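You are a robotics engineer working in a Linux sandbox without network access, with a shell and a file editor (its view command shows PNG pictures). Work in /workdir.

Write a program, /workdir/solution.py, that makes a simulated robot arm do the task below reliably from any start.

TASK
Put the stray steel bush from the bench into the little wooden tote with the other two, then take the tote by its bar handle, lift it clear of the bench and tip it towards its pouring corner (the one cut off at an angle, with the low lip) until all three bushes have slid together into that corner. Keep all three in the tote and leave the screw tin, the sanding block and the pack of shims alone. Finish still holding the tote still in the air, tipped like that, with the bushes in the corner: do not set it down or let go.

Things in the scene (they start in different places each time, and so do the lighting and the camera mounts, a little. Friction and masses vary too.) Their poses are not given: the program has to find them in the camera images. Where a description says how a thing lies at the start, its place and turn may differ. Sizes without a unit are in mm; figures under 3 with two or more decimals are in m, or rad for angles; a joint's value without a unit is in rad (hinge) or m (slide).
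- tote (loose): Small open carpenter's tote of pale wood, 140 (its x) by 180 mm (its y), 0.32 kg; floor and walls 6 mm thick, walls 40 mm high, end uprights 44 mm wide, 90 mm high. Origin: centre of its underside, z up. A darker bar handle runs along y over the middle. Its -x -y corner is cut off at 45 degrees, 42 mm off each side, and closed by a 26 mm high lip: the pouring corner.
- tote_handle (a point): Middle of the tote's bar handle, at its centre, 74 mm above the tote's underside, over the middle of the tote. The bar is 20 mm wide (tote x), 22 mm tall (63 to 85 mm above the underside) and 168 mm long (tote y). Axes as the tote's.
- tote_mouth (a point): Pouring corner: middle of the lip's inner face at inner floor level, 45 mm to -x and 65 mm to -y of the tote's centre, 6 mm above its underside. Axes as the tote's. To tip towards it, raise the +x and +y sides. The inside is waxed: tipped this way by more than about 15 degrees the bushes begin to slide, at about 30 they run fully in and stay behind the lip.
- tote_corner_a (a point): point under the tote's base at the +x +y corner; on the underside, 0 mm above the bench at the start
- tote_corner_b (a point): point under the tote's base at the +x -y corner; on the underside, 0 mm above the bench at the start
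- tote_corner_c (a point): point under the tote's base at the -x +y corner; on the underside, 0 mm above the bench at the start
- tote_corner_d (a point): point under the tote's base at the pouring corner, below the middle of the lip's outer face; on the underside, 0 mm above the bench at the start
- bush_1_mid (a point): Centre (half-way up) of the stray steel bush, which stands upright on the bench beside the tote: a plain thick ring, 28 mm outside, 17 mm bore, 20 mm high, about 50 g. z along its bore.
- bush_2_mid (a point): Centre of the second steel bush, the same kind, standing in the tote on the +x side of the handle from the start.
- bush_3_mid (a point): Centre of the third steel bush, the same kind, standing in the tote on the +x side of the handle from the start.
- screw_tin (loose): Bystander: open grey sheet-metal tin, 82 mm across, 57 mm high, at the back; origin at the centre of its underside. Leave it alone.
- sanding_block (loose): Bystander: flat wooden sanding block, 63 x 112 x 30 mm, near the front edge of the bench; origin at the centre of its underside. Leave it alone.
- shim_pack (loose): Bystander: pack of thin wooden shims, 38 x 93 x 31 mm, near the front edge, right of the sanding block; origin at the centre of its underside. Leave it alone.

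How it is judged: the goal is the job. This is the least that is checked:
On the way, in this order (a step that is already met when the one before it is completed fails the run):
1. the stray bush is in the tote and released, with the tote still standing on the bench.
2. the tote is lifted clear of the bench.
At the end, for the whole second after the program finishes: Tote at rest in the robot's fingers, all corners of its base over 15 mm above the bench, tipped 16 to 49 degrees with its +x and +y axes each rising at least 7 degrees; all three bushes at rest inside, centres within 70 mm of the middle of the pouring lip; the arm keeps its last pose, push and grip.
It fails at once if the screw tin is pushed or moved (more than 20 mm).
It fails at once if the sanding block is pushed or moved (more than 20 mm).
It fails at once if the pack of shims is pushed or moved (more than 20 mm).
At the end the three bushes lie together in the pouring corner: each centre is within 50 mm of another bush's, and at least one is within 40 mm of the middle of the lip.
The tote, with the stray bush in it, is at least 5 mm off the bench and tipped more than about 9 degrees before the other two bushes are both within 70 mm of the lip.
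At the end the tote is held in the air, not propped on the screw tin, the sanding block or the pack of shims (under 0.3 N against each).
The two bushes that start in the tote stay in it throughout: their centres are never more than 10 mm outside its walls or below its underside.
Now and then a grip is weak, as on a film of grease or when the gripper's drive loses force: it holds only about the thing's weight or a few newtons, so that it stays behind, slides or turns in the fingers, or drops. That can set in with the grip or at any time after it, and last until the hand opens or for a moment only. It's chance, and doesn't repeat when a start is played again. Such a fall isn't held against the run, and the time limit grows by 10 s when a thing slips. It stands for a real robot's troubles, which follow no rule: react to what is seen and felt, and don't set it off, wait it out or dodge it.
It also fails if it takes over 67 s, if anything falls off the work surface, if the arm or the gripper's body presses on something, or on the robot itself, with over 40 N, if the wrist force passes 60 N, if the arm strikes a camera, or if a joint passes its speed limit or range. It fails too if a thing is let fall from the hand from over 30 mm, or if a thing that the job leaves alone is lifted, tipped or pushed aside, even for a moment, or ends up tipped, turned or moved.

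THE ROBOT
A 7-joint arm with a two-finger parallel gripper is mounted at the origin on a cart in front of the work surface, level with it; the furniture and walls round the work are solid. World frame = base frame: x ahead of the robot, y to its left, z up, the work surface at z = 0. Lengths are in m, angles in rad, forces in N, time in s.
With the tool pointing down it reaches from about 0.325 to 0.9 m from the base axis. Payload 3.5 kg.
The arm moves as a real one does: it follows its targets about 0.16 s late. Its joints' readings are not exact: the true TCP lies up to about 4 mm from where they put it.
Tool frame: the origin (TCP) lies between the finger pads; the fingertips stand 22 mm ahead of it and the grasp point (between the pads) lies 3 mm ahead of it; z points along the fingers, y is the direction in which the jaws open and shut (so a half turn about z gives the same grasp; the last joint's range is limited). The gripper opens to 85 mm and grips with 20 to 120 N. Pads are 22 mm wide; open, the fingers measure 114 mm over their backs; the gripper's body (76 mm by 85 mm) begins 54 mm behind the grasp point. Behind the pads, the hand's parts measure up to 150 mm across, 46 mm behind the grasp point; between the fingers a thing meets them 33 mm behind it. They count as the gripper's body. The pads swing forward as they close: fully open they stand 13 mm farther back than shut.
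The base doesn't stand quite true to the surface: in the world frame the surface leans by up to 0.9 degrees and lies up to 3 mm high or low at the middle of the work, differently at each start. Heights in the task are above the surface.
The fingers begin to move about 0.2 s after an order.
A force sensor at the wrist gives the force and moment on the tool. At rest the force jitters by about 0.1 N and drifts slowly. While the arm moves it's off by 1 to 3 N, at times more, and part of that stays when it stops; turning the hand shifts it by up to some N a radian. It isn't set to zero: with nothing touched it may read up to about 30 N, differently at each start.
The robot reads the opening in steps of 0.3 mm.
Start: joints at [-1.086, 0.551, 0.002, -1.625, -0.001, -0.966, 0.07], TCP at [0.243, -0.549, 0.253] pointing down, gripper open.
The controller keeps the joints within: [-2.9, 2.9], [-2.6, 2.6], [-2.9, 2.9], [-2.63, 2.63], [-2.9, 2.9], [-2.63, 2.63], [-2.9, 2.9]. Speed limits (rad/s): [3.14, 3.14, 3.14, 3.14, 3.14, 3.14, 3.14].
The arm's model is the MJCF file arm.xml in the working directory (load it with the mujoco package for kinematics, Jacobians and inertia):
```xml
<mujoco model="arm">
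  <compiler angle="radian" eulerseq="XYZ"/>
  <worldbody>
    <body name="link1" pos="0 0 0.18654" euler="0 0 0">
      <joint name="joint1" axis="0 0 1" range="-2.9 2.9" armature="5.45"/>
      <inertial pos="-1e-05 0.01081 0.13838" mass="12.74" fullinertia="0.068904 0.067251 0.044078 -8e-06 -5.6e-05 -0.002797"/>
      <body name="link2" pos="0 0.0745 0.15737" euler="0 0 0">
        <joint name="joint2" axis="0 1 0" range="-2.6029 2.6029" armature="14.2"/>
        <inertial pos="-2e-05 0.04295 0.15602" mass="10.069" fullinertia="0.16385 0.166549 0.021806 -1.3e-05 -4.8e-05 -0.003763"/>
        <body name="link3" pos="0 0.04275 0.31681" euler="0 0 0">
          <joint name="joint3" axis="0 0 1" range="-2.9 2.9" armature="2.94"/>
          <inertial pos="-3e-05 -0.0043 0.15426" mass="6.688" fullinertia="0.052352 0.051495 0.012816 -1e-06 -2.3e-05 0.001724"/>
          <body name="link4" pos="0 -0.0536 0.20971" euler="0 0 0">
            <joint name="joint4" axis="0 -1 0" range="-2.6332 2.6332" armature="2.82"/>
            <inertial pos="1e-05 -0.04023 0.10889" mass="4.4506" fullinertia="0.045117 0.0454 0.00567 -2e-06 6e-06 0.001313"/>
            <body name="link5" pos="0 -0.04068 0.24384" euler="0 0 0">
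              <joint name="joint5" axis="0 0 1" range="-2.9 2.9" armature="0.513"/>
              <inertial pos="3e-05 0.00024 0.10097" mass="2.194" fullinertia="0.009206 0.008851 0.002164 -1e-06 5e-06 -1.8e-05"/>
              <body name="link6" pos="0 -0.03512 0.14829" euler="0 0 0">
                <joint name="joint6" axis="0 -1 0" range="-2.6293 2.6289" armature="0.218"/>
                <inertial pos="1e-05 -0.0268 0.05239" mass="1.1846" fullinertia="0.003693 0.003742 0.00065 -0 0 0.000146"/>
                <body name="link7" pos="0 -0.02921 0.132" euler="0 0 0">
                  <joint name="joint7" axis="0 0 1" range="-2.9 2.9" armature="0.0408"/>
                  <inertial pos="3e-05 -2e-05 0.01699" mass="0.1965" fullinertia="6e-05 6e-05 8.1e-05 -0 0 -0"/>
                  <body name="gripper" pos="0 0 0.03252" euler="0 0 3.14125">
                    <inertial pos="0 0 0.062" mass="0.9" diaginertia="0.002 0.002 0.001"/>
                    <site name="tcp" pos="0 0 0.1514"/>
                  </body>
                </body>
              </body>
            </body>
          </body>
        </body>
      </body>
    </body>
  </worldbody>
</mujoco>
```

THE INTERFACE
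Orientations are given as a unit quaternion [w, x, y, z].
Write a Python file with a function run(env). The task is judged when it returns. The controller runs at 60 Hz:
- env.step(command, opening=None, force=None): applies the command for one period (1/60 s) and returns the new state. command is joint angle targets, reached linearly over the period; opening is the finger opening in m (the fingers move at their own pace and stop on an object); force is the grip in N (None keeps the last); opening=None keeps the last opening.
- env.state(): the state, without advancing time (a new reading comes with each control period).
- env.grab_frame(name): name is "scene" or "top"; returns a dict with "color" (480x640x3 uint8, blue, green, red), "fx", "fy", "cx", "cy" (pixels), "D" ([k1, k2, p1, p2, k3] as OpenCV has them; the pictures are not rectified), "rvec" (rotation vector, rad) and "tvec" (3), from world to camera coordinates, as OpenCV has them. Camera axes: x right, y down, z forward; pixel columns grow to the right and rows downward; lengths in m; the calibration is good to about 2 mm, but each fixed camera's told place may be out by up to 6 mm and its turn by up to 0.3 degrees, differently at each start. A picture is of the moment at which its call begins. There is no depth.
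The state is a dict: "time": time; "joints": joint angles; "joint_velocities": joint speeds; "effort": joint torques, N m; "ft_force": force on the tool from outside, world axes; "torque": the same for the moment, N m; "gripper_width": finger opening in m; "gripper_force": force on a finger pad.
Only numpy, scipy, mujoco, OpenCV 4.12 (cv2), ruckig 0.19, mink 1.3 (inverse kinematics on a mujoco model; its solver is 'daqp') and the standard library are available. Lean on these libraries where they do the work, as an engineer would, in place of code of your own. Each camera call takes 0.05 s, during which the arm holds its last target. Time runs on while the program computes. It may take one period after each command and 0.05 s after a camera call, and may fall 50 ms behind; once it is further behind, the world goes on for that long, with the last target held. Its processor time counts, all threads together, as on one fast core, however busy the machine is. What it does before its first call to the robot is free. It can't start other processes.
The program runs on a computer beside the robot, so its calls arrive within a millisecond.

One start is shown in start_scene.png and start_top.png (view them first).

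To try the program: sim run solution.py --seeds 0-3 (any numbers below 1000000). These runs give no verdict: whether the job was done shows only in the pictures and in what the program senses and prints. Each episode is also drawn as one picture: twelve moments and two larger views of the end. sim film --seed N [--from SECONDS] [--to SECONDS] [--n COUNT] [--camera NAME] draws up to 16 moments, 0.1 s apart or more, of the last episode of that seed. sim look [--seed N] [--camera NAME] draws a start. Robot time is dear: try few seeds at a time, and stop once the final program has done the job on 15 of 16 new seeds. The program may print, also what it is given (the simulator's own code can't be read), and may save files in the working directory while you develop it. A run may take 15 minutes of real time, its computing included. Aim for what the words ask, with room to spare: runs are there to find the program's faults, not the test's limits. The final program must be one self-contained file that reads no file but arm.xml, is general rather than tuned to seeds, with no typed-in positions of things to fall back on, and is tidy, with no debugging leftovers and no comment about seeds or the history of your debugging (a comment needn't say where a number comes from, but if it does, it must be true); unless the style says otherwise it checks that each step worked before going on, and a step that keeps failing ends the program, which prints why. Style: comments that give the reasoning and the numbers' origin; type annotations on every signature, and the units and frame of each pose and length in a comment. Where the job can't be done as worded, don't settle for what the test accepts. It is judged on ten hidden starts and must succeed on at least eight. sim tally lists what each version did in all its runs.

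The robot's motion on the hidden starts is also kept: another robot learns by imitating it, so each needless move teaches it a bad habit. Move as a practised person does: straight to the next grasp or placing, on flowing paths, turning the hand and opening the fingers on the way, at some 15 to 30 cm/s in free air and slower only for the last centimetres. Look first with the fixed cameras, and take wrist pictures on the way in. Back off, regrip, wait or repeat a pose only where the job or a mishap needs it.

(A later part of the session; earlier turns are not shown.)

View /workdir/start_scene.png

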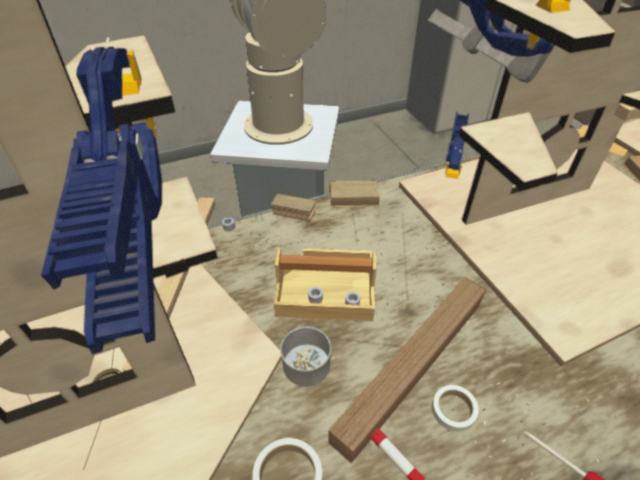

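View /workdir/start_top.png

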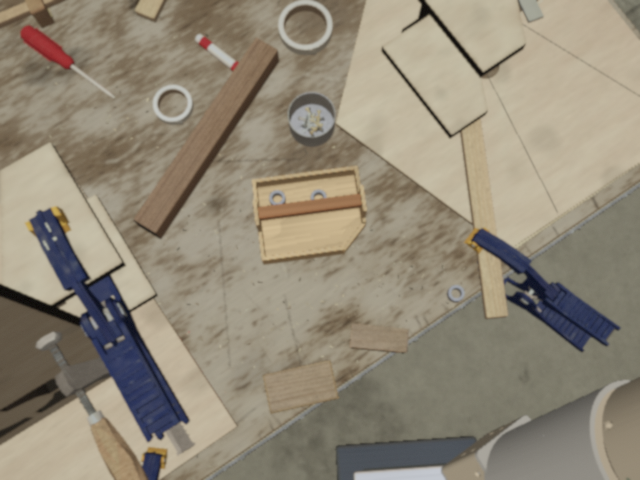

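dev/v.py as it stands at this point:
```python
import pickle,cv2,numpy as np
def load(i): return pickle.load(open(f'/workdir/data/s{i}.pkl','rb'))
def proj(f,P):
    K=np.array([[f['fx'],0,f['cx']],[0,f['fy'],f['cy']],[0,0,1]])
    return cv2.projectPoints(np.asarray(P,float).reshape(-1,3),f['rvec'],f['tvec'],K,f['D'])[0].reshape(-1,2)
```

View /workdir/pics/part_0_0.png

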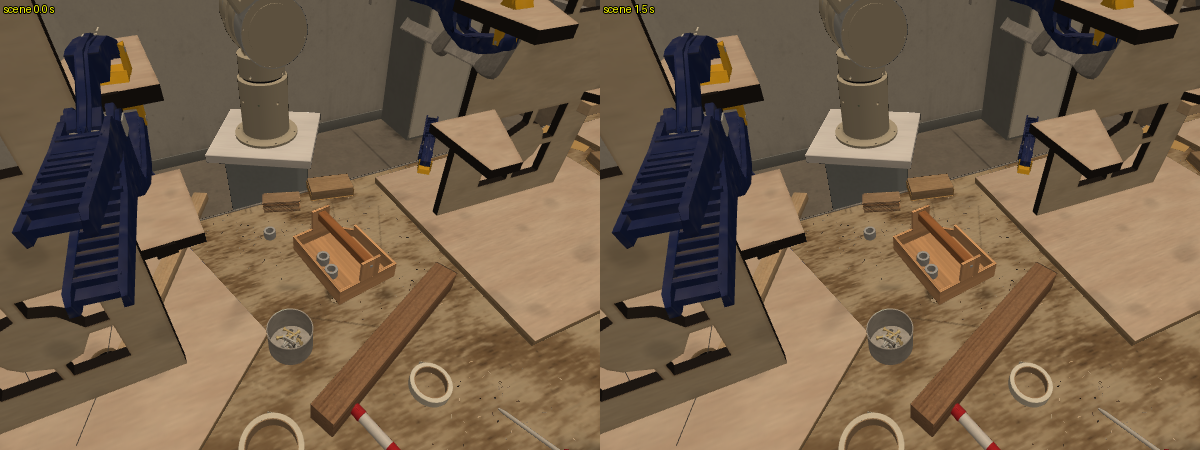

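```bash
cd /workdir; python -c "import mujoco,mink,scipy,numpy;print(mujoco.__version__,scipy.__version__,numpy.__version__);print(mujoco.mj_multiRay.__doc__);print(mujoco.mj_geomDistance.__doc__)"
python - <<'E'
import sys; sys.path.insert(0,'dev')
from v import *
rows=[]
for n in ('top','scene'):
  for mode in (0,1):
    r=[]
    for i in (0,6,11,15):
        f=load(i)[0][n]; p=proj(f,[.55,.2,.03])[0].astype(int)
        im=np.log(f['color'][p[1]-130:p[1]+110,p[0]-120:p[0]+120].astype(np.float32)+8)
        if mode==0:
            c=im[...,0]-im[...,2]; o=(c-np.median(c))*400+128
        else:
            im=cv2.GaussianBlur(im,(0,0),.6)
            gx=cv2.Sobel(im,-1,1,0)/8;gy=cv2.Sobel(im,-1,0,1)/8
            e=lambda g:np.dstack([g.mean(2),2*(g[...,0]-g[...,2]),3*(g[...,1]-g[...,2])])
            o=np.sqrt((e(gx)**2+e(gy)**2).sum(2))*1500
        r.append(cv2.resize(np.clip(o,0,255).astype(np.uint8),None,fx=1.8,fy=1.8))
    rows.append(np.hstack(r))
cv2.imwrite('pics/zoom.png',np.vstack(rows))
E
```

View /workdir/pics/zoom.png

```text
3.10.0 1.16.1 2.3.5
mj_multiRay(m: mujoco._structs.MjModel, d: mujoco._structs.MjData, pnt: typing.Annotated[numpy.typing.NDArray[numpy.float64], "[3, 1]"], vec: typing.Annotated[numpy.typing.NDArray[numpy.float64], "[m, 1]"], geomgroup: typing.Annotated[numpy.typing.NDArray[numpy.uint8], "[6, 1]"] | None, flg_static: bool, bodyexclude: typing.SupportsInt | typing.SupportsIndex, geomid: typing.Annotated[numpy.typing.NDArray[numpy.int32], "[m, 1]", "flags.writeable"], dist: typing.Annotated[numpy.typing.NDArray[numpy.float64], "[m, 1]", "flags.writeable"], normal: typing.Annotated[numpy.typing.NDArray[numpy.float64], "[m, 1]", "flags.writeable"] | None, nray: typing.SupportsInt | typing.SupportsIndex, cutoff: typing.SupportsFloat | typing.SupportsIndex) -> None

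Intersect multiple rays emanating from a single point, compute normals if given. Similar semantics to mj_ray, but vec, normal and dist are arrays. Geoms further than cutoff are ignored.

mj_geomDistance(m: mujoco._structs.MjModel, d: mujoco._structs.MjData, geom1: typing.SupportsInt | typing.SupportsIndex, geom2: typing.SupportsInt | typing.SupportsIndex, distmax: typing.SupportsFloat | typing.SupportsIndex, fromto: typing.Annotated[numpy.typing.NDArray[numpy.float64], "[m, n]", "flags.writeable", "flags.c_contiguous"] | None) -> float

Return smallest signed distance between two geoms and optionally segment from geom1 to geom2.
```

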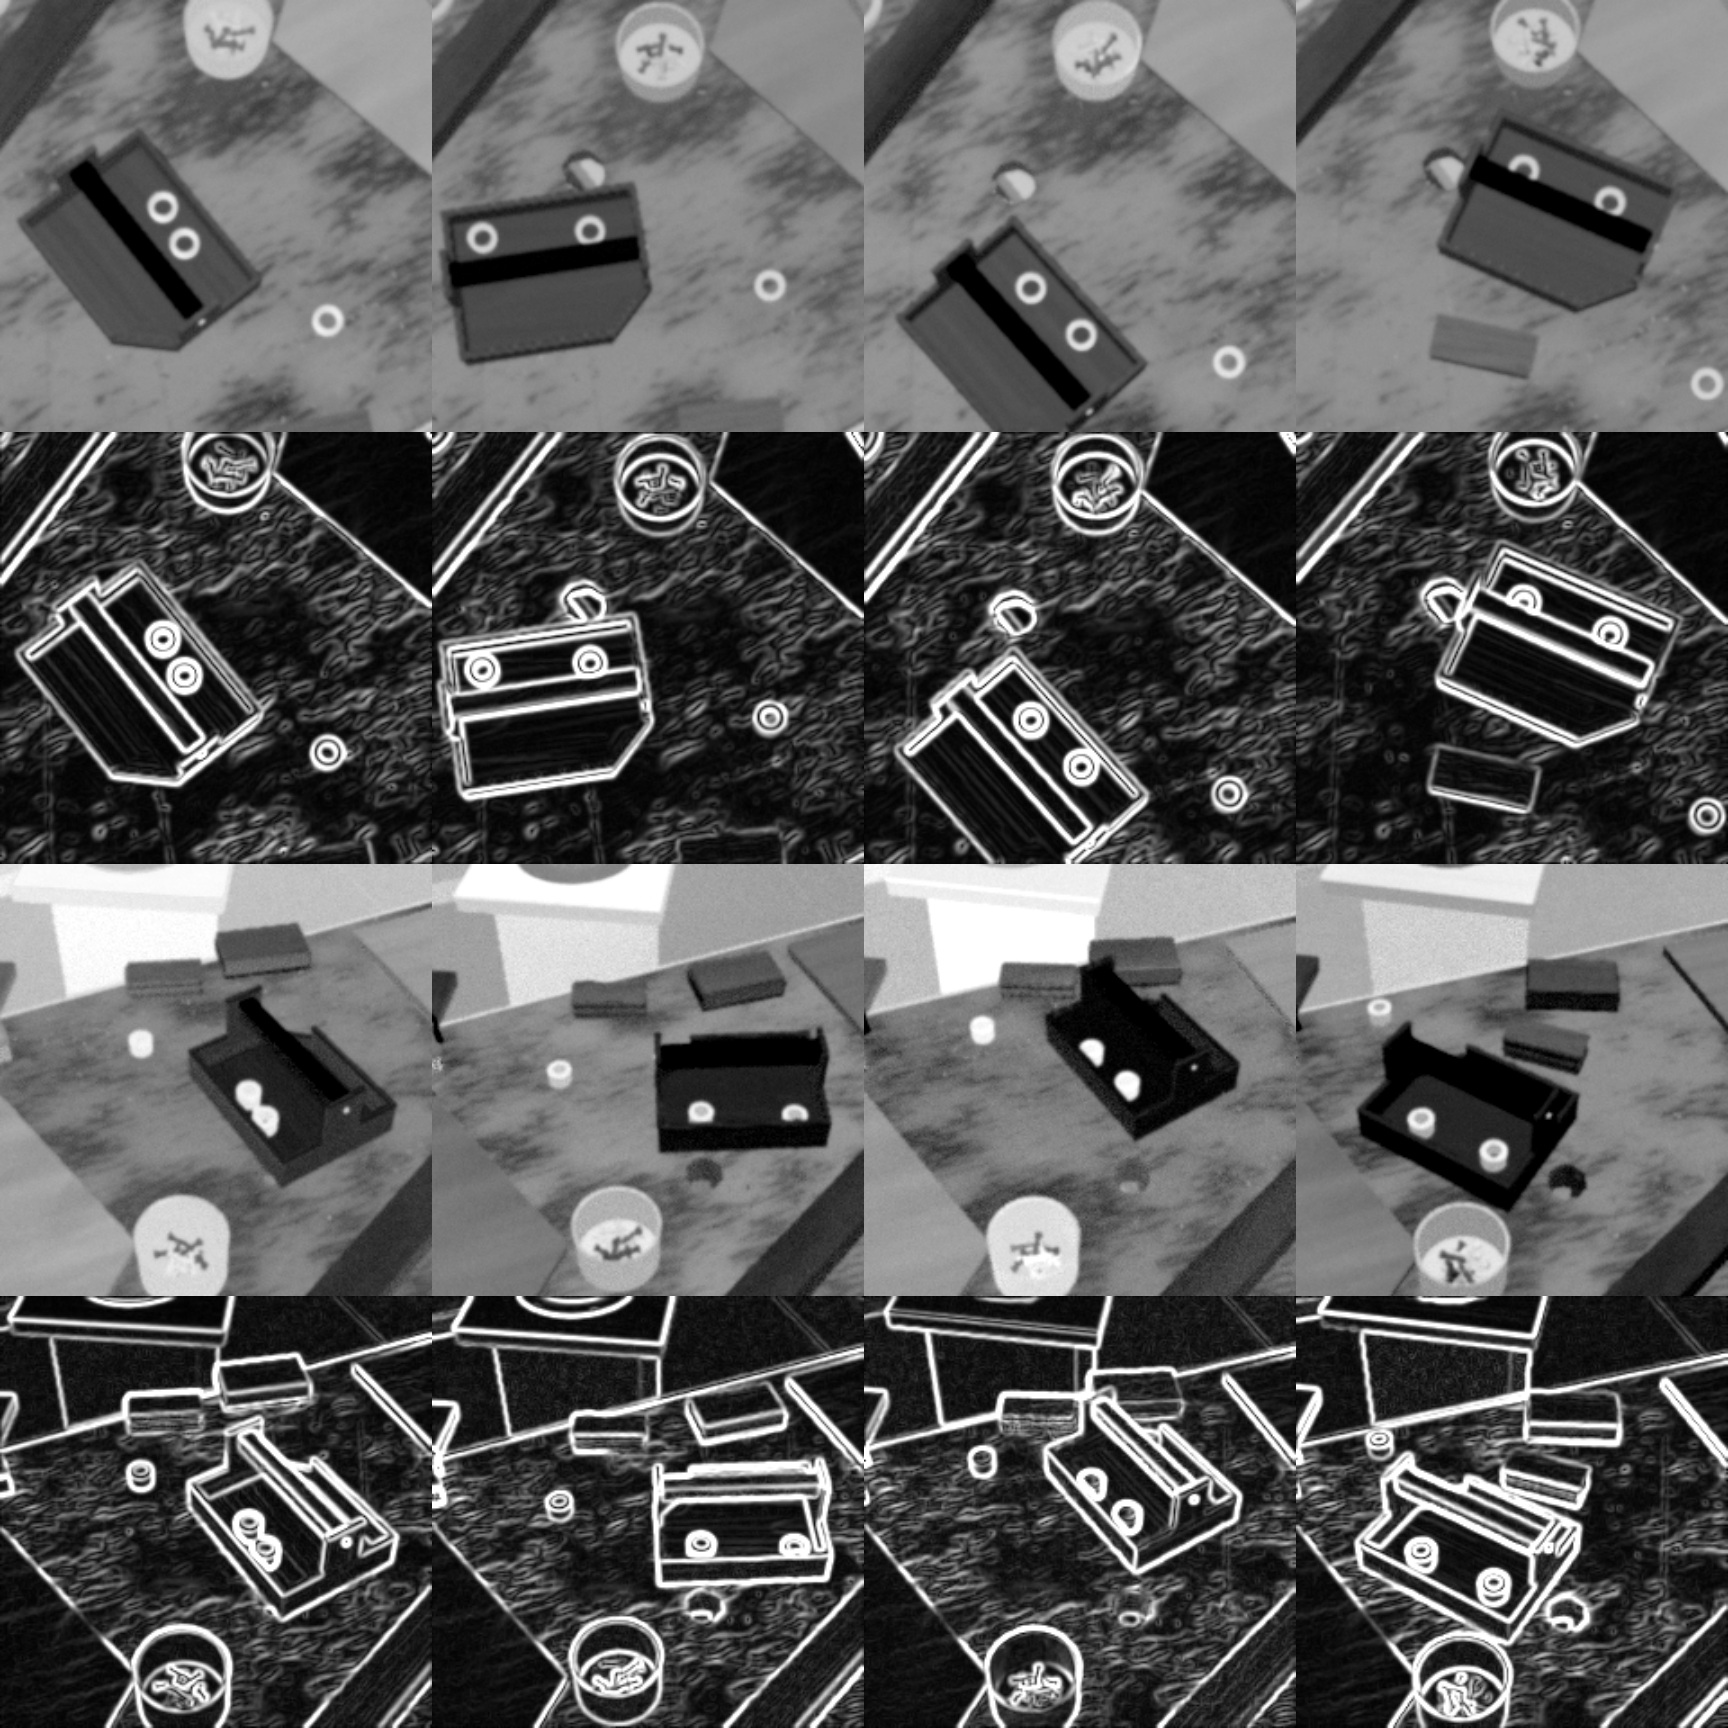

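```bash
cd /workdir; cat > dev/p1.py <<'E'
"""Put the stray bush into the tote, then lift the tote and tip it towards its pouring corner.

Units are m, rad, N and s. Positions are in the world (base) frame unless a comment names
another. A "transform" is a 4x4 matrix from a thing's own frame to the world frame.
"""
from __future__ import annotations

import itertools
from dataclasses import dataclass
from typing import Any, Callable, Sequence

import cv2
import mink
import mujoco
import numpy as np
import ruckig
from scipy.interpolate import BSpline
from scipy.spatial.transform import Rotation

Array = np.ndarray
cv2.setNumThreads(1)  # processor time of all threads counts, so more threads gain nothing

# ------------------------------------------------------------------------------------------
# The things, from the task's description (m, each in its own frame, origin on the underside)
# ------------------------------------------------------------------------------------------
BUSH_RADIUS, BUSH_BORE_RADIUS, BUSH_HEIGHT = 0.014, 0.0085, 0.020
FLOOR_TOP, LIP_TOP, WALL_TOP, UPRIGHT_TOP = 0.006, 0.026, 0.040, 0.090
BAR_BOTTOM, BAR_TOP, BAR_WIDTH, BAR_LENGTH = 0.063, 0.085, 0.020, 0.168
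MOUTH = np.array([-0.045, -0.065, FLOOR_TOP])
# The walls' outer and inner faces in plan; the last corner and the first bound the lip.
OUTER = np.array([(-28, -90), (70, -90), (70, 90), (-70, 90), (-70, -48)]) * 1e-3
INNER = np.array([(-25.5, -84), (64, -84), (64, 84), (-64, 84), (-64, -45.5)]) * 1e-3
SHIM_PACK_SIZE = (0.038, 0.093, 0.031)
SANDING_BLOCK_SIZE = (0.063, 0.112, 0.030)
REACH = (0.325, 0.9)  # from the base axis, with the tool pointing down


class Failure(Exception):
    """A step that can't be done or keeps failing; the text says why."""


def transform(position: Sequence[float], rotvec: Sequence[float] = (0, 0, 0)) -> Array:
    """4x4 transform from a position (m) and a rotation vector (rad)."""
    matrix = np.eye(4)
    matrix[:3, :3] = Rotation.from_rotvec(rotvec).as_matrix()
    matrix[:3, 3] = position
    return matrix


def apply(matrix: Array, points: Array) -> Array:
    """Points (..., 3; m) carried by a transform, or (n, 3) by a stack of transforms."""
    offset = matrix[:3, 3] if matrix.ndim == 2 else matrix[:, None, :3, 3]
    return points @ np.swapaxes(matrix[..., :3, :3], -1, -2) + offset


def yaw_of(matrix: Array) -> float:
    """Heading (rad, about world z) of a transform's x axis."""
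    return float(np.arctan2(matrix[1, 0], matrix[0, 0]))


def rectangle(size_x: float, size_y: float, centre_y: float = 0.0) -> Array:
    """Corners (4, 2; m), counter-clockwise, of a rectangle centred on the y axis."""
    return np.array([(-1, -1), (1, -1), (1, 1), (-1, 1)]) * (size_x / 2, size_y / 2) + (0, centre_y)


def at_height(points: Array, z: float) -> Array:
    """Plan points (..., 2; m) raised to the height z (m)."""
    return np.concatenate([points, np.full((*np.shape(points)[:-1], 1), z)], axis=-1)


class Shape:
    """A rigid thing made of upright convex prisms, each (plan corners, bottom, top) in m."""

    EDGE_STEP = 0.005  # m between the points at which an edge is compared with a picture

    def __init__(self, prisms: Sequence[tuple[Array, float, float]]) -> None:
        self.prisms = prisms
        meshes, geoms = "", ""
        for i, (plan, bottom, top) in enumerate(prisms):
            vertices = np.vstack([at_height(plan, bottom), at_height(plan, top)])
            meshes += f'<mesh name="m{i}" vertex="{" ".join(map(str, vertices.ravel()))}"/>'
            geoms += f'<geom type="mesh" mesh="m{i}"/>'
        self.model = mujoco.MjModel.from_xml_string(
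            f"<mujoco><asset>{meshes}</asset><worldbody>{geoms}</worldbody></mujoco>")
        self.data = mujoco.MjData(self.model)
        mujoco.mj_forward(self.model, self.data)
        self.edge_points, self.edge_directions = self._creases()

    def _creases(self) -> tuple[Array, Array]:
        """Points on the thing's real edges, and the edges' directions (own frame, m)."""
        points, directions = [], []
        for plan, bottom, top in self.prisms:
            low, high = at_height(plan, bottom), at_height(plan, top)
            for a, b in [*zip(low, np.roll(low, 1, 0)), *zip(high, np.roll(high, 1, 0)), *zip(low, high)]:
                count = max(1, round(np.linalg.norm(b - a) / self.EDGE_STEP))
                points += [a + (b - a) * (i + 0.5) / count for i in range(count)]
                directions += [(b - a) / np.linalg.norm(b - a)] * count
        points, directions = np.array(points), np.array(directions)
        # Where two prisms join flush, half of a small ring round the edge is in wood: no crease.
        across = np.cross(directions, (0.3, 0.5, 0.8))
        across /= np.linalg.norm(across, axis=1, keepdims=True)
        inside = np.mean([
            self.distance(points + 3e-4 * (np.cos(a) * across + np.sin(a) * np.cross(directions, across))) < 0
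            for a in np.linspace(0, 2 * np.pi, 24, endpoint=False)], axis=0)
        keep = (np.abs(inside - 0.5) > 0.06) & (inside < 0.95)
        _, once = np.unique(np.round(points[keep], 4), axis=0, return_index=True)
        return points[keep][once], directions[keep][once]

    def distance(self, points: Array) -> Array:
        """Lower bound (m) of the distance from points (own frame) to the thing; < 0 inside."""
        gaps = []
        for plan, bottom, top in self.prisms:
            sides = np.roll(plan, -1, 0) - plan
            normals = sides[:, ::-1] * (1, -1) / np.linalg.norm(sides, axis=1, keepdims=True)
            sideways = (points[..., :2] @ normals.T - (plan * normals).sum(1)).max(-1)
            gaps.append(np.maximum(sideways, np.maximum(bottom - points[..., 2], points[..., 2] - top)))
        return np.min(gaps, axis=0)

    def seen_from(self, eye: Array, points: Array) -> Array:
        """Which points the thing doesn't hide from the eye (both in its own frame, m)."""
        rays = points - eye
        ranges = np.linalg.norm(rays, axis=1)
        hits, geoms = np.empty(len(points)), np.empty(len(points), np.int32)
        mujoco.mj_multiRay(self.model, self.data, eye, (rays / ranges[:, None]).ravel(), None, True,
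                           -1, geoms, hits, None, len(points), 10.0)
        return (hits < 0) | (hits > ranges - 0.001)


def box(size: tuple[float, float, float]) -> Shape:
    """A plain block of the given size (m)."""
    return Shape([(rectangle(size[0], size[1]), 0.0, size[2])])


def make_tote() -> Shape:
    """Floor, four walls, lip, two uprights and the bar."""
    prisms = [(OUTER, 0.0, FLOOR_TOP)]
    for i in range(5):
        j = (i + 1) % 5
        plan = np.array([OUTER[i], OUTER[j], INNER[j], INNER[i]])
        prisms.append((plan, FLOOR_TOP, LIP_TOP if j == 0 else WALL_TOP))
    prisms += [(rectangle(0.044, 0.006, y), WALL_TOP, UPRIGHT_TOP) for y in (-0.087, 0.087)]
    return Shape([*prisms, (rectangle(BAR_WIDTH, BAR_LENGTH), BAR_BOTTOM, BAR_TOP)])


TOTE, SHIM_PACK, SANDING_BLOCK = make_tote(), box(SHIM_PACK_SIZE), box(SANDING_BLOCK_SIZE)


# ------------------------------------------------------------------------------------------
# Vision
# ------------------------------------------------------------------------------------------
def edge_field(channels: Array, soft: float) -> Array:
    """Edge direction as (cos 2a, sin 2a) of the normal, scaled to 0..1 by the edge's strength.

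    Doubling the angle makes light-to-dark and dark-to-light alike, and lets the bench's
    stains average out. `soft` is the step per pixel at which the strength is 0.7.
    """
    gx, gy = (cv2.Sobel(channels, -1, *order, scale=1 / 8) for order in ((1, 0), (0, 1)))
    total = np.ones((1, channels.shape[2]), np.float32)
    xx, yy, xy = (cv2.transform(product, total) for product in (gx * gx, gy * gy, gx * gy))
    scale = 1 / np.sqrt((xx + yy + 1e-9) * (xx + yy + soft ** 2))
    return cv2.merge([(xx - yy) * scale, 2 * xy * scale])


class View:
    """One undistorted picture with its camera."""

    def __init__(self, frame: dict[str, Any]) -> None:
        intrinsics = np.array([[frame["fx"], 0, frame["cx"]], [0, frame["fy"], frame["cy"]], [0, 0, 1]])
        to_camera = transform(frame["tvec"], frame["rvec"])
        self.matrix = intrinsics @ to_camera[:3]  # world (m) to homogeneous pixels
        self.eye = np.linalg.inv(to_camera)[:3, 3]
        picture = cv2.undistort(frame["color"], intrinsics, np.asarray(frame["D"]))
        # In log colour a change of lighting is only an offset. The channels are brightness and
        # two colour ratios; in blue/red, steel is high, the tote low and its bar lowest.
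        mix = np.float32([[1 / 3, 1 / 3, 1 / 3], [2, 0, -2], [0, 2, -2]])
        self.channels = cv2.transform(cv2.log(picture.astype(np.float32) + 8), mix)
        self.blueness = self.channels[..., 1] / 2
        self.edges = edge_field(self.channels, 0.15)

    def project(self, points: Array) -> Array:
        """Pixels (..., 2) of world points (..., 3; m)."""
        scaled = points @ self.matrix[:, :3].T + self.matrix[:, 3]
        return scaled[..., :2] / scaled[..., 2:]

    def sample(self, image: Array, points: Array) -> Array:
        """Values of one of this view's images at world points (rows, columns, 3; m)."""
        return cv2.remap(image, self.project(points).astype(np.float32), None, cv2.INTER_LINEAR,
                         borderMode=cv2.BORDER_REPLICATE)


class Plan:
    """A level square grid in the world, onto which pictures are rectified (columns x, rows y)."""

    def __init__(self, low: Sequence[float], high: Sequence[float], pitch: float) -> None:
        self.pitch = pitch  # m per cell; low and high are the (x, y) corners in m
        self.xy = np.dstack(np.meshgrid(np.arange(low[0], high[0], pitch), np.arange(low[1], high[1], pitch)))
        radius = np.linalg.norm(self.xy, axis=2)
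        self.reachable = (radius > REACH[0]) & (radius < REACH[1])

    def rectify(self, view: View, image: Array, z: float) -> Array:
        """The view's image as it would lie on the plane at height z (m)."""
        x, y = self.xy[0, 0]
        cell_to_world = np.array([[self.pitch, 0, x], [0, self.pitch, y], [0, 0, z], [0, 0, 1]])
        return cv2.warpPerspective(image, view.matrix @ cell_to_world, self.xy.shape[1::-1],
                                   flags=cv2.INTER_LINEAR | cv2.WARP_INVERSE_MAP, borderMode=cv2.BORDER_REPLICATE)

    def offsets(self, radius: float, yaw: float = 0.0) -> Array:
        """Cells (n, n, 2; m) of a filter kernel, in a frame turned by yaw (rad)."""
        steps = np.arange(-round(radius / self.pitch), round(radius / self.pitch) + 1) * self.pitch
        return np.dstack(np.meshgrid(steps, steps)) @ transform((0, 0, 0), (0, 0, yaw))[:2, :2]


def bench_plan(top: View, pitch: float) -> Plan:
    """The grid (pitch in m) that covers what the top camera sees of the plane z = 0."""
    rows, columns = top.blueness.shape
    corners = np.array([(0, 0, 1), (columns, 0, 1), (0, rows, 1), (columns, rows, 1)])
    ground = corners @ np.linalg.inv(top.matrix[:, [0, 1, 3]]).T
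    ground = ground[:, :2] / ground[:, 2:]
    return Plan(ground.min(0), np.minimum(ground.max(0), REACH[1]), pitch)


def contrast_kernel(inside: Array, around: Array) -> Array:
    """Filter kernel that gives the mean over one mask less the mean over another."""
    return (inside / inside.sum() - around / around.sum()).astype(np.float32)


def nudges(steps: Sequence[float], count: int) -> Array:
    """Transforms on a grid of +-count steps in (x, y, z; m) and about (x, y, z; rad)."""
    grid = np.array(list(itertools.product(
        *(np.arange(-count, count + 1) * step if step else [0.0] for step in steps))))
    stack = np.tile(np.eye(4), (len(grid), 1, 1))
    stack[:, :3, :3] = Rotation.from_rotvec(grid[:, 3:]).as_matrix()
    stack[:, :3, 3] = grid[:, :3]
    return stack


def match_edges(view: View, shape: Shape, pose: Array, trials: Array, stride: int = 1) -> tuple[Array, float]:
    """Of the trial transforms near `pose`, the one whose edges fit best, and its fit (0..1)."""
    seen = shape.seen_from(apply(np.linalg.inv(pose), view.eye), shape.edge_points)
    points, directions = shape.edge_points[seen][::stride], shape.edge_directions[seen][::stride]
    along = view.project(apply(pose, points + 0.001 * directions)) - view.project(apply(pose, points))
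    angle = 2 * np.arctan2(along[:, 0], -along[:, 1])
    weight = np.linalg.norm(along, axis=1)  # an edge seen end-on counts for little
    wanted = np.stack([np.cos(angle), np.sin(angle)], axis=1) * (weight / weight.sum())[:, None]
    fits = view.sample(view.edges, apply(trials, points)).reshape(len(trials), -1) @ wanted.ravel()
    return trials[fits.argmax()], float(fits.max())


# Coarse-to-fine searches for a thing standing on the bench: +-16 mm and 7 degrees at first.
STANDING_SEARCH = [nudges((s, s, 0, 0, 0, s * 8), n) for s, n in ((0.0025, 6), (0.001, 2), (0.0004, 2))]


def fit_standing(view: View, shape: Shape, pose: Array) -> tuple[Array, float]:
    """Refine the transform of a thing that stands on the bench; also gives the fit (0..1)."""
    for level, moves in enumerate(STANDING_SEARCH):
        pose, fit = match_edges(view, shape, pose, pose @ moves, stride=1 if level else 3)
    return pose, fit


def find_tote(top: View, scene: View):
    plan = bench_plan(top, 0.004)
    blueness = plan.rectify(top, top.blueness, BAR_TOP)
    best, guess = -np.inf, np.eye(4)
    for yaw in np.radians(np.arange(0, 180, 6)):
        x, y = np.moveaxis(plan.offsets(0.092, yaw), 2, 0)
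        bar = (np.abs(x) < BAR_WIDTH / 2) & (np.abs(y) < BAR_LENGTH / 2)
        beside = (np.abs(x) < BAR_WIDTH) & (np.abs(y) < BAR_LENGTH / 2 + 0.008) & ~bar
        score = cv2.filter2D(blueness, -1, contrast_kernel(beside, bar)) * plan.reachable
        if score.max() > best:
            best, guess = score.max(), transform((*plan.xy.reshape(-1, 2)[score.argmax()], 0), (0, 0, yaw))
    ways = [[fit_standing(view, TOTE, guess @ transform((0, 0, 0), (0, 0, turn))) for view in (top, scene)]
            for turn in (0.0, np.pi)]
    ways.sort(key=lambda fits: -sum(fit for _, fit in fits))
    return best, ways


def find_block(top: View, scene: View, shape: Shape):
    outline, _, height = shape.prisms[0]
    plan = bench_plan(top, 0.004)
    field = sum(edge_field(plan.rectify(view, cv2.GaussianBlur(view.channels, (0, 0), 0.8), height), 0.05) for view in (top, scene))
    best, guess = -np.inf, np.eye(4)
    for yaw in np.radians(np.arange(0, 180, 6)):
        beyond = np.abs(plan.offsets(0.068, yaw)) - outline.max(0)
        line = np.exp(-0.5 * (beyond.max(2) / 0.002) ** 2)
        kernel = (line * np.where(beyond[..., 0] > beyond[..., 1], 1, -1) / line.sum()).astype(np.float32)
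        score = cv2.filter2D(field @ np.float32([np.cos(2 * yaw), np.sin(2 * yaw)]), -1, kernel)
        if score.max() > best:
            best, guess = score.max(), transform((*plan.xy.reshape(-1, 2)[score.argmax()], 0), (0, 0, yaw))
    return best/2, guess
E
cat > dev/t1.py <<'E'
import sys,time; sys.path.insert(0,'dev')
from v import load
t=time.time()
from p1 import *
print('import',time.time()-t,len(TOTE.edge_points))
def draw(im,v,sh,T,c,s):
    seen=sh.seen_from(apply(np.linalg.inv(T),v.eye),sh.edge_points)
    for p in v.project(apply(T,sh.edge_points[seen])): cv2.circle(im,tuple(((p+.5)*s-.5).round().astype(int)),1,c,-1)
ims=[]
for i in range(16):
    fr=load(i)[0]; t=time.process_time()
    top,sc=View(fr['top']),View(fr['scene']); t1=time.process_time()
    b,w=find_tote(top,sc); t2=time.process_time()
    s1,g1=find_block(top,sc,SHIM_PACK); s2,g2=find_block(top,sc,SANDING_BLOCK); t3=time.process_time()
    (A,fa),(B,fb)=w[0]
    print(i,'%.2f'%b,A[:2,3].round(3),'yaw %.1f'%np.degrees(yaw_of(A)),'d',((B-A)[:2,3]*1e3).round(1),'%.1f'%np.degrees(yaw_of(B)-yaw_of(A)),'fit %.2f %.2f | %.2f %.2f'%(fa,fb,w[1][0][1],w[1][1][1]),'shim %.2f'%s1,g1[:2,3].round(2),'blk %.2f'%s2,g2[:2,3].round(2),'t %.2f %.2f %.2f'%(t1-t,t2-t1,t3-t2))
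    if i in (0,6,11,15):
      col=[]
      for v,n,T in((top,'top',A),(sc,'scene',B)):
        f=fr[n];im=cv2.resize(cv2.undistort(f['color'],np.array([[f['fx'],0,f['cx']],[0,f['fy'],f['cy']],[0,0,1]]),f['D']),None,fx=3,fy=3,interpolation=cv2.INTER_CUBIC)
        draw(im,v,TOTE,T,(255,0,0),3);draw(im,v,SHIM_PACK,g1,(0,0,255),3);draw(im,v,SANDING_BLOCK,g2,(0,255,0),3)
        p=(v.project(np.array([.47,.23,0.02]))*3).astype(int); col.append(im[p[1]-330:p[1]+330,p[0]-250:p[0]+250])
      ims.append(np.vstack(col))
cv2.imwrite('pics/zoom.png',np.hstack(ims))
E
OMP_NUM_THREADS=1 OPENBLAS_NUM_THREADS=1 python dev/t1.py
```

View /workdir/pics/zoom.png

```text
import 0.46026086807250977 831
0 0.32 [0.545 0.585] yaw -61.6 d [-9.   8.8] 2.5 fit 0.15 0.09 | 0.12 0.08 shim 0.55 [ 0.59 -0.25] blk 0.53 [0.28 0.23] t 0.03 0.22 0.16
1 0.32 [0.531 0.598] yaw -60.3 d [-33.2  -7.4] 0.8 fit 0.16 0.07 | 0.13 0.06 shim 0.51 [0.18 0.02] blk 0.52 [0.3  0.23] t 0.02 0.21 0.17
2 0.32 [0.558 0.595] yaw -61.6 d [-3.6 -3.2] 0.3 fit 0.16 0.09 | 0.13 0.08 shim 0.60 [0.36 0.12] blk 0.66 [0.3  0.24] t 0.02 0.19 0.17
3 0.31 [0.541 0.591] yaw -60.2 d [ -3.8 -15.3] 2.0 fit 0.17 0.09 | 0.14 0.07 shim 0.53 [0.61 0.44] blk 0.56 [0.57 0.26] t 0.01 0.18 0.17
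4 0.36 [0.133 0.44 ] yaw 87.4 d [29.3 25.1] -5.6 fit 0.19 0.08 | 0.18 -0.00 shim 0.59 [0.58 0.27] blk 0.60 [0.29 0.26] t 0.01 0.19 0.17
5 0.33 [0.554 0.588] yaw -63.1 d [-24.7 -15.9] 4.4 fit 0.14 0.10 | 0.11 0.09 shim 0.68 [0.38 0.1 ] blk 0.68 [0.29 0.23] t 0.02 0.19 0.16
6 0.31 [0.539 0.596] yaw -61.2 d [  1.6 -17.2] 2.2 fit 0.17 0.09 | 0.14 0.08 shim 0.65 [0.38 0.12] blk 0.70 [0.32 0.28] t 0.01 0.17 0.17
7 0.34 [0.54  0.589] yaw -63.0 d [-6.8 -2.7] 4.4 fit 0.17 0.10 | 0.14 0.08 shim 0.60 [0.35 0.11] blk 0.71 [0.29 0.23] t 0.01 0.18 0.17
8 0.36 [0.084 0.466] yaw -93.2 d [ 8.5 -0.1] 1.3 fit 0.26 0.10 | 0.26 0.09 shim 0.64 [0.36 0.1 ] blk 0.68 [0.3  0.23] t 0.01 0.19 0.16
9 0.34 [0.566 0.596] yaw -62.6 d [-11.2 -10.4] 3.4 fit 0.14 0.10 | 0.11 0.08 shim 0.61 [0.39 0.1 ] blk 0.66 [0.32 0.22] t 0.01 0.17 0.17
10 0.24 [0.547 0.591] yaw -65.0 d [-10.6  -2.3] 6.4 fit 0.14 0.08 | 0.11 0.07 shim 0.56 [0.59 0.22] blk 0.68 [0.29 0.25] t 0.01 0.18 0.18
11 0.34 [0.545 0.593] yaw -63.9 d [ -6.8 -16.4] 2.5 fit 0.15 0.09 | 0.13 0.08 shim 0.55 [0.35 0.11] blk 0.56 [0.44 0.29] t 0.01 0.19 0.17
12 0.33 [0.552 0.598] yaw -61.2 d [  7.4 -10.9] -0.3 fit 0.15 0.09 | 0.13 0.08 shim 0.58 [0.37 0.14] blk 0.60 [0.32 0.26] t 0.02 0.20 0.17
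13 0.24 [0.556 0.606] yaw -60.7 d [  0.3 -15.7] -1.7 fit 0.18 0.09 | 0.15 0.08 shim 0.58 [0.55 0.21] blk 0.64 [0.3  0.24] t 0.02 0.19 0.17
14 0.33 [0.554 0.607] yaw -62.8 d [  3.  -16.4] 1.2 fit 0.17 0.07 | 0.15 0.07 shim 0.58 [0.4  0.14] blk 0.63 [0.3  0.28] t 0.01 0.19 0.19
15 0.23 [0.557 0.608] yaw -61.3 d [-13.3 -24.3] 3.0 fit 0.15 0.10 | 0.15 0.08 shim 0.65 [0.45 0.22] blk 0.63 [0.34 0.24] t 0.02 0.20 0.18
```

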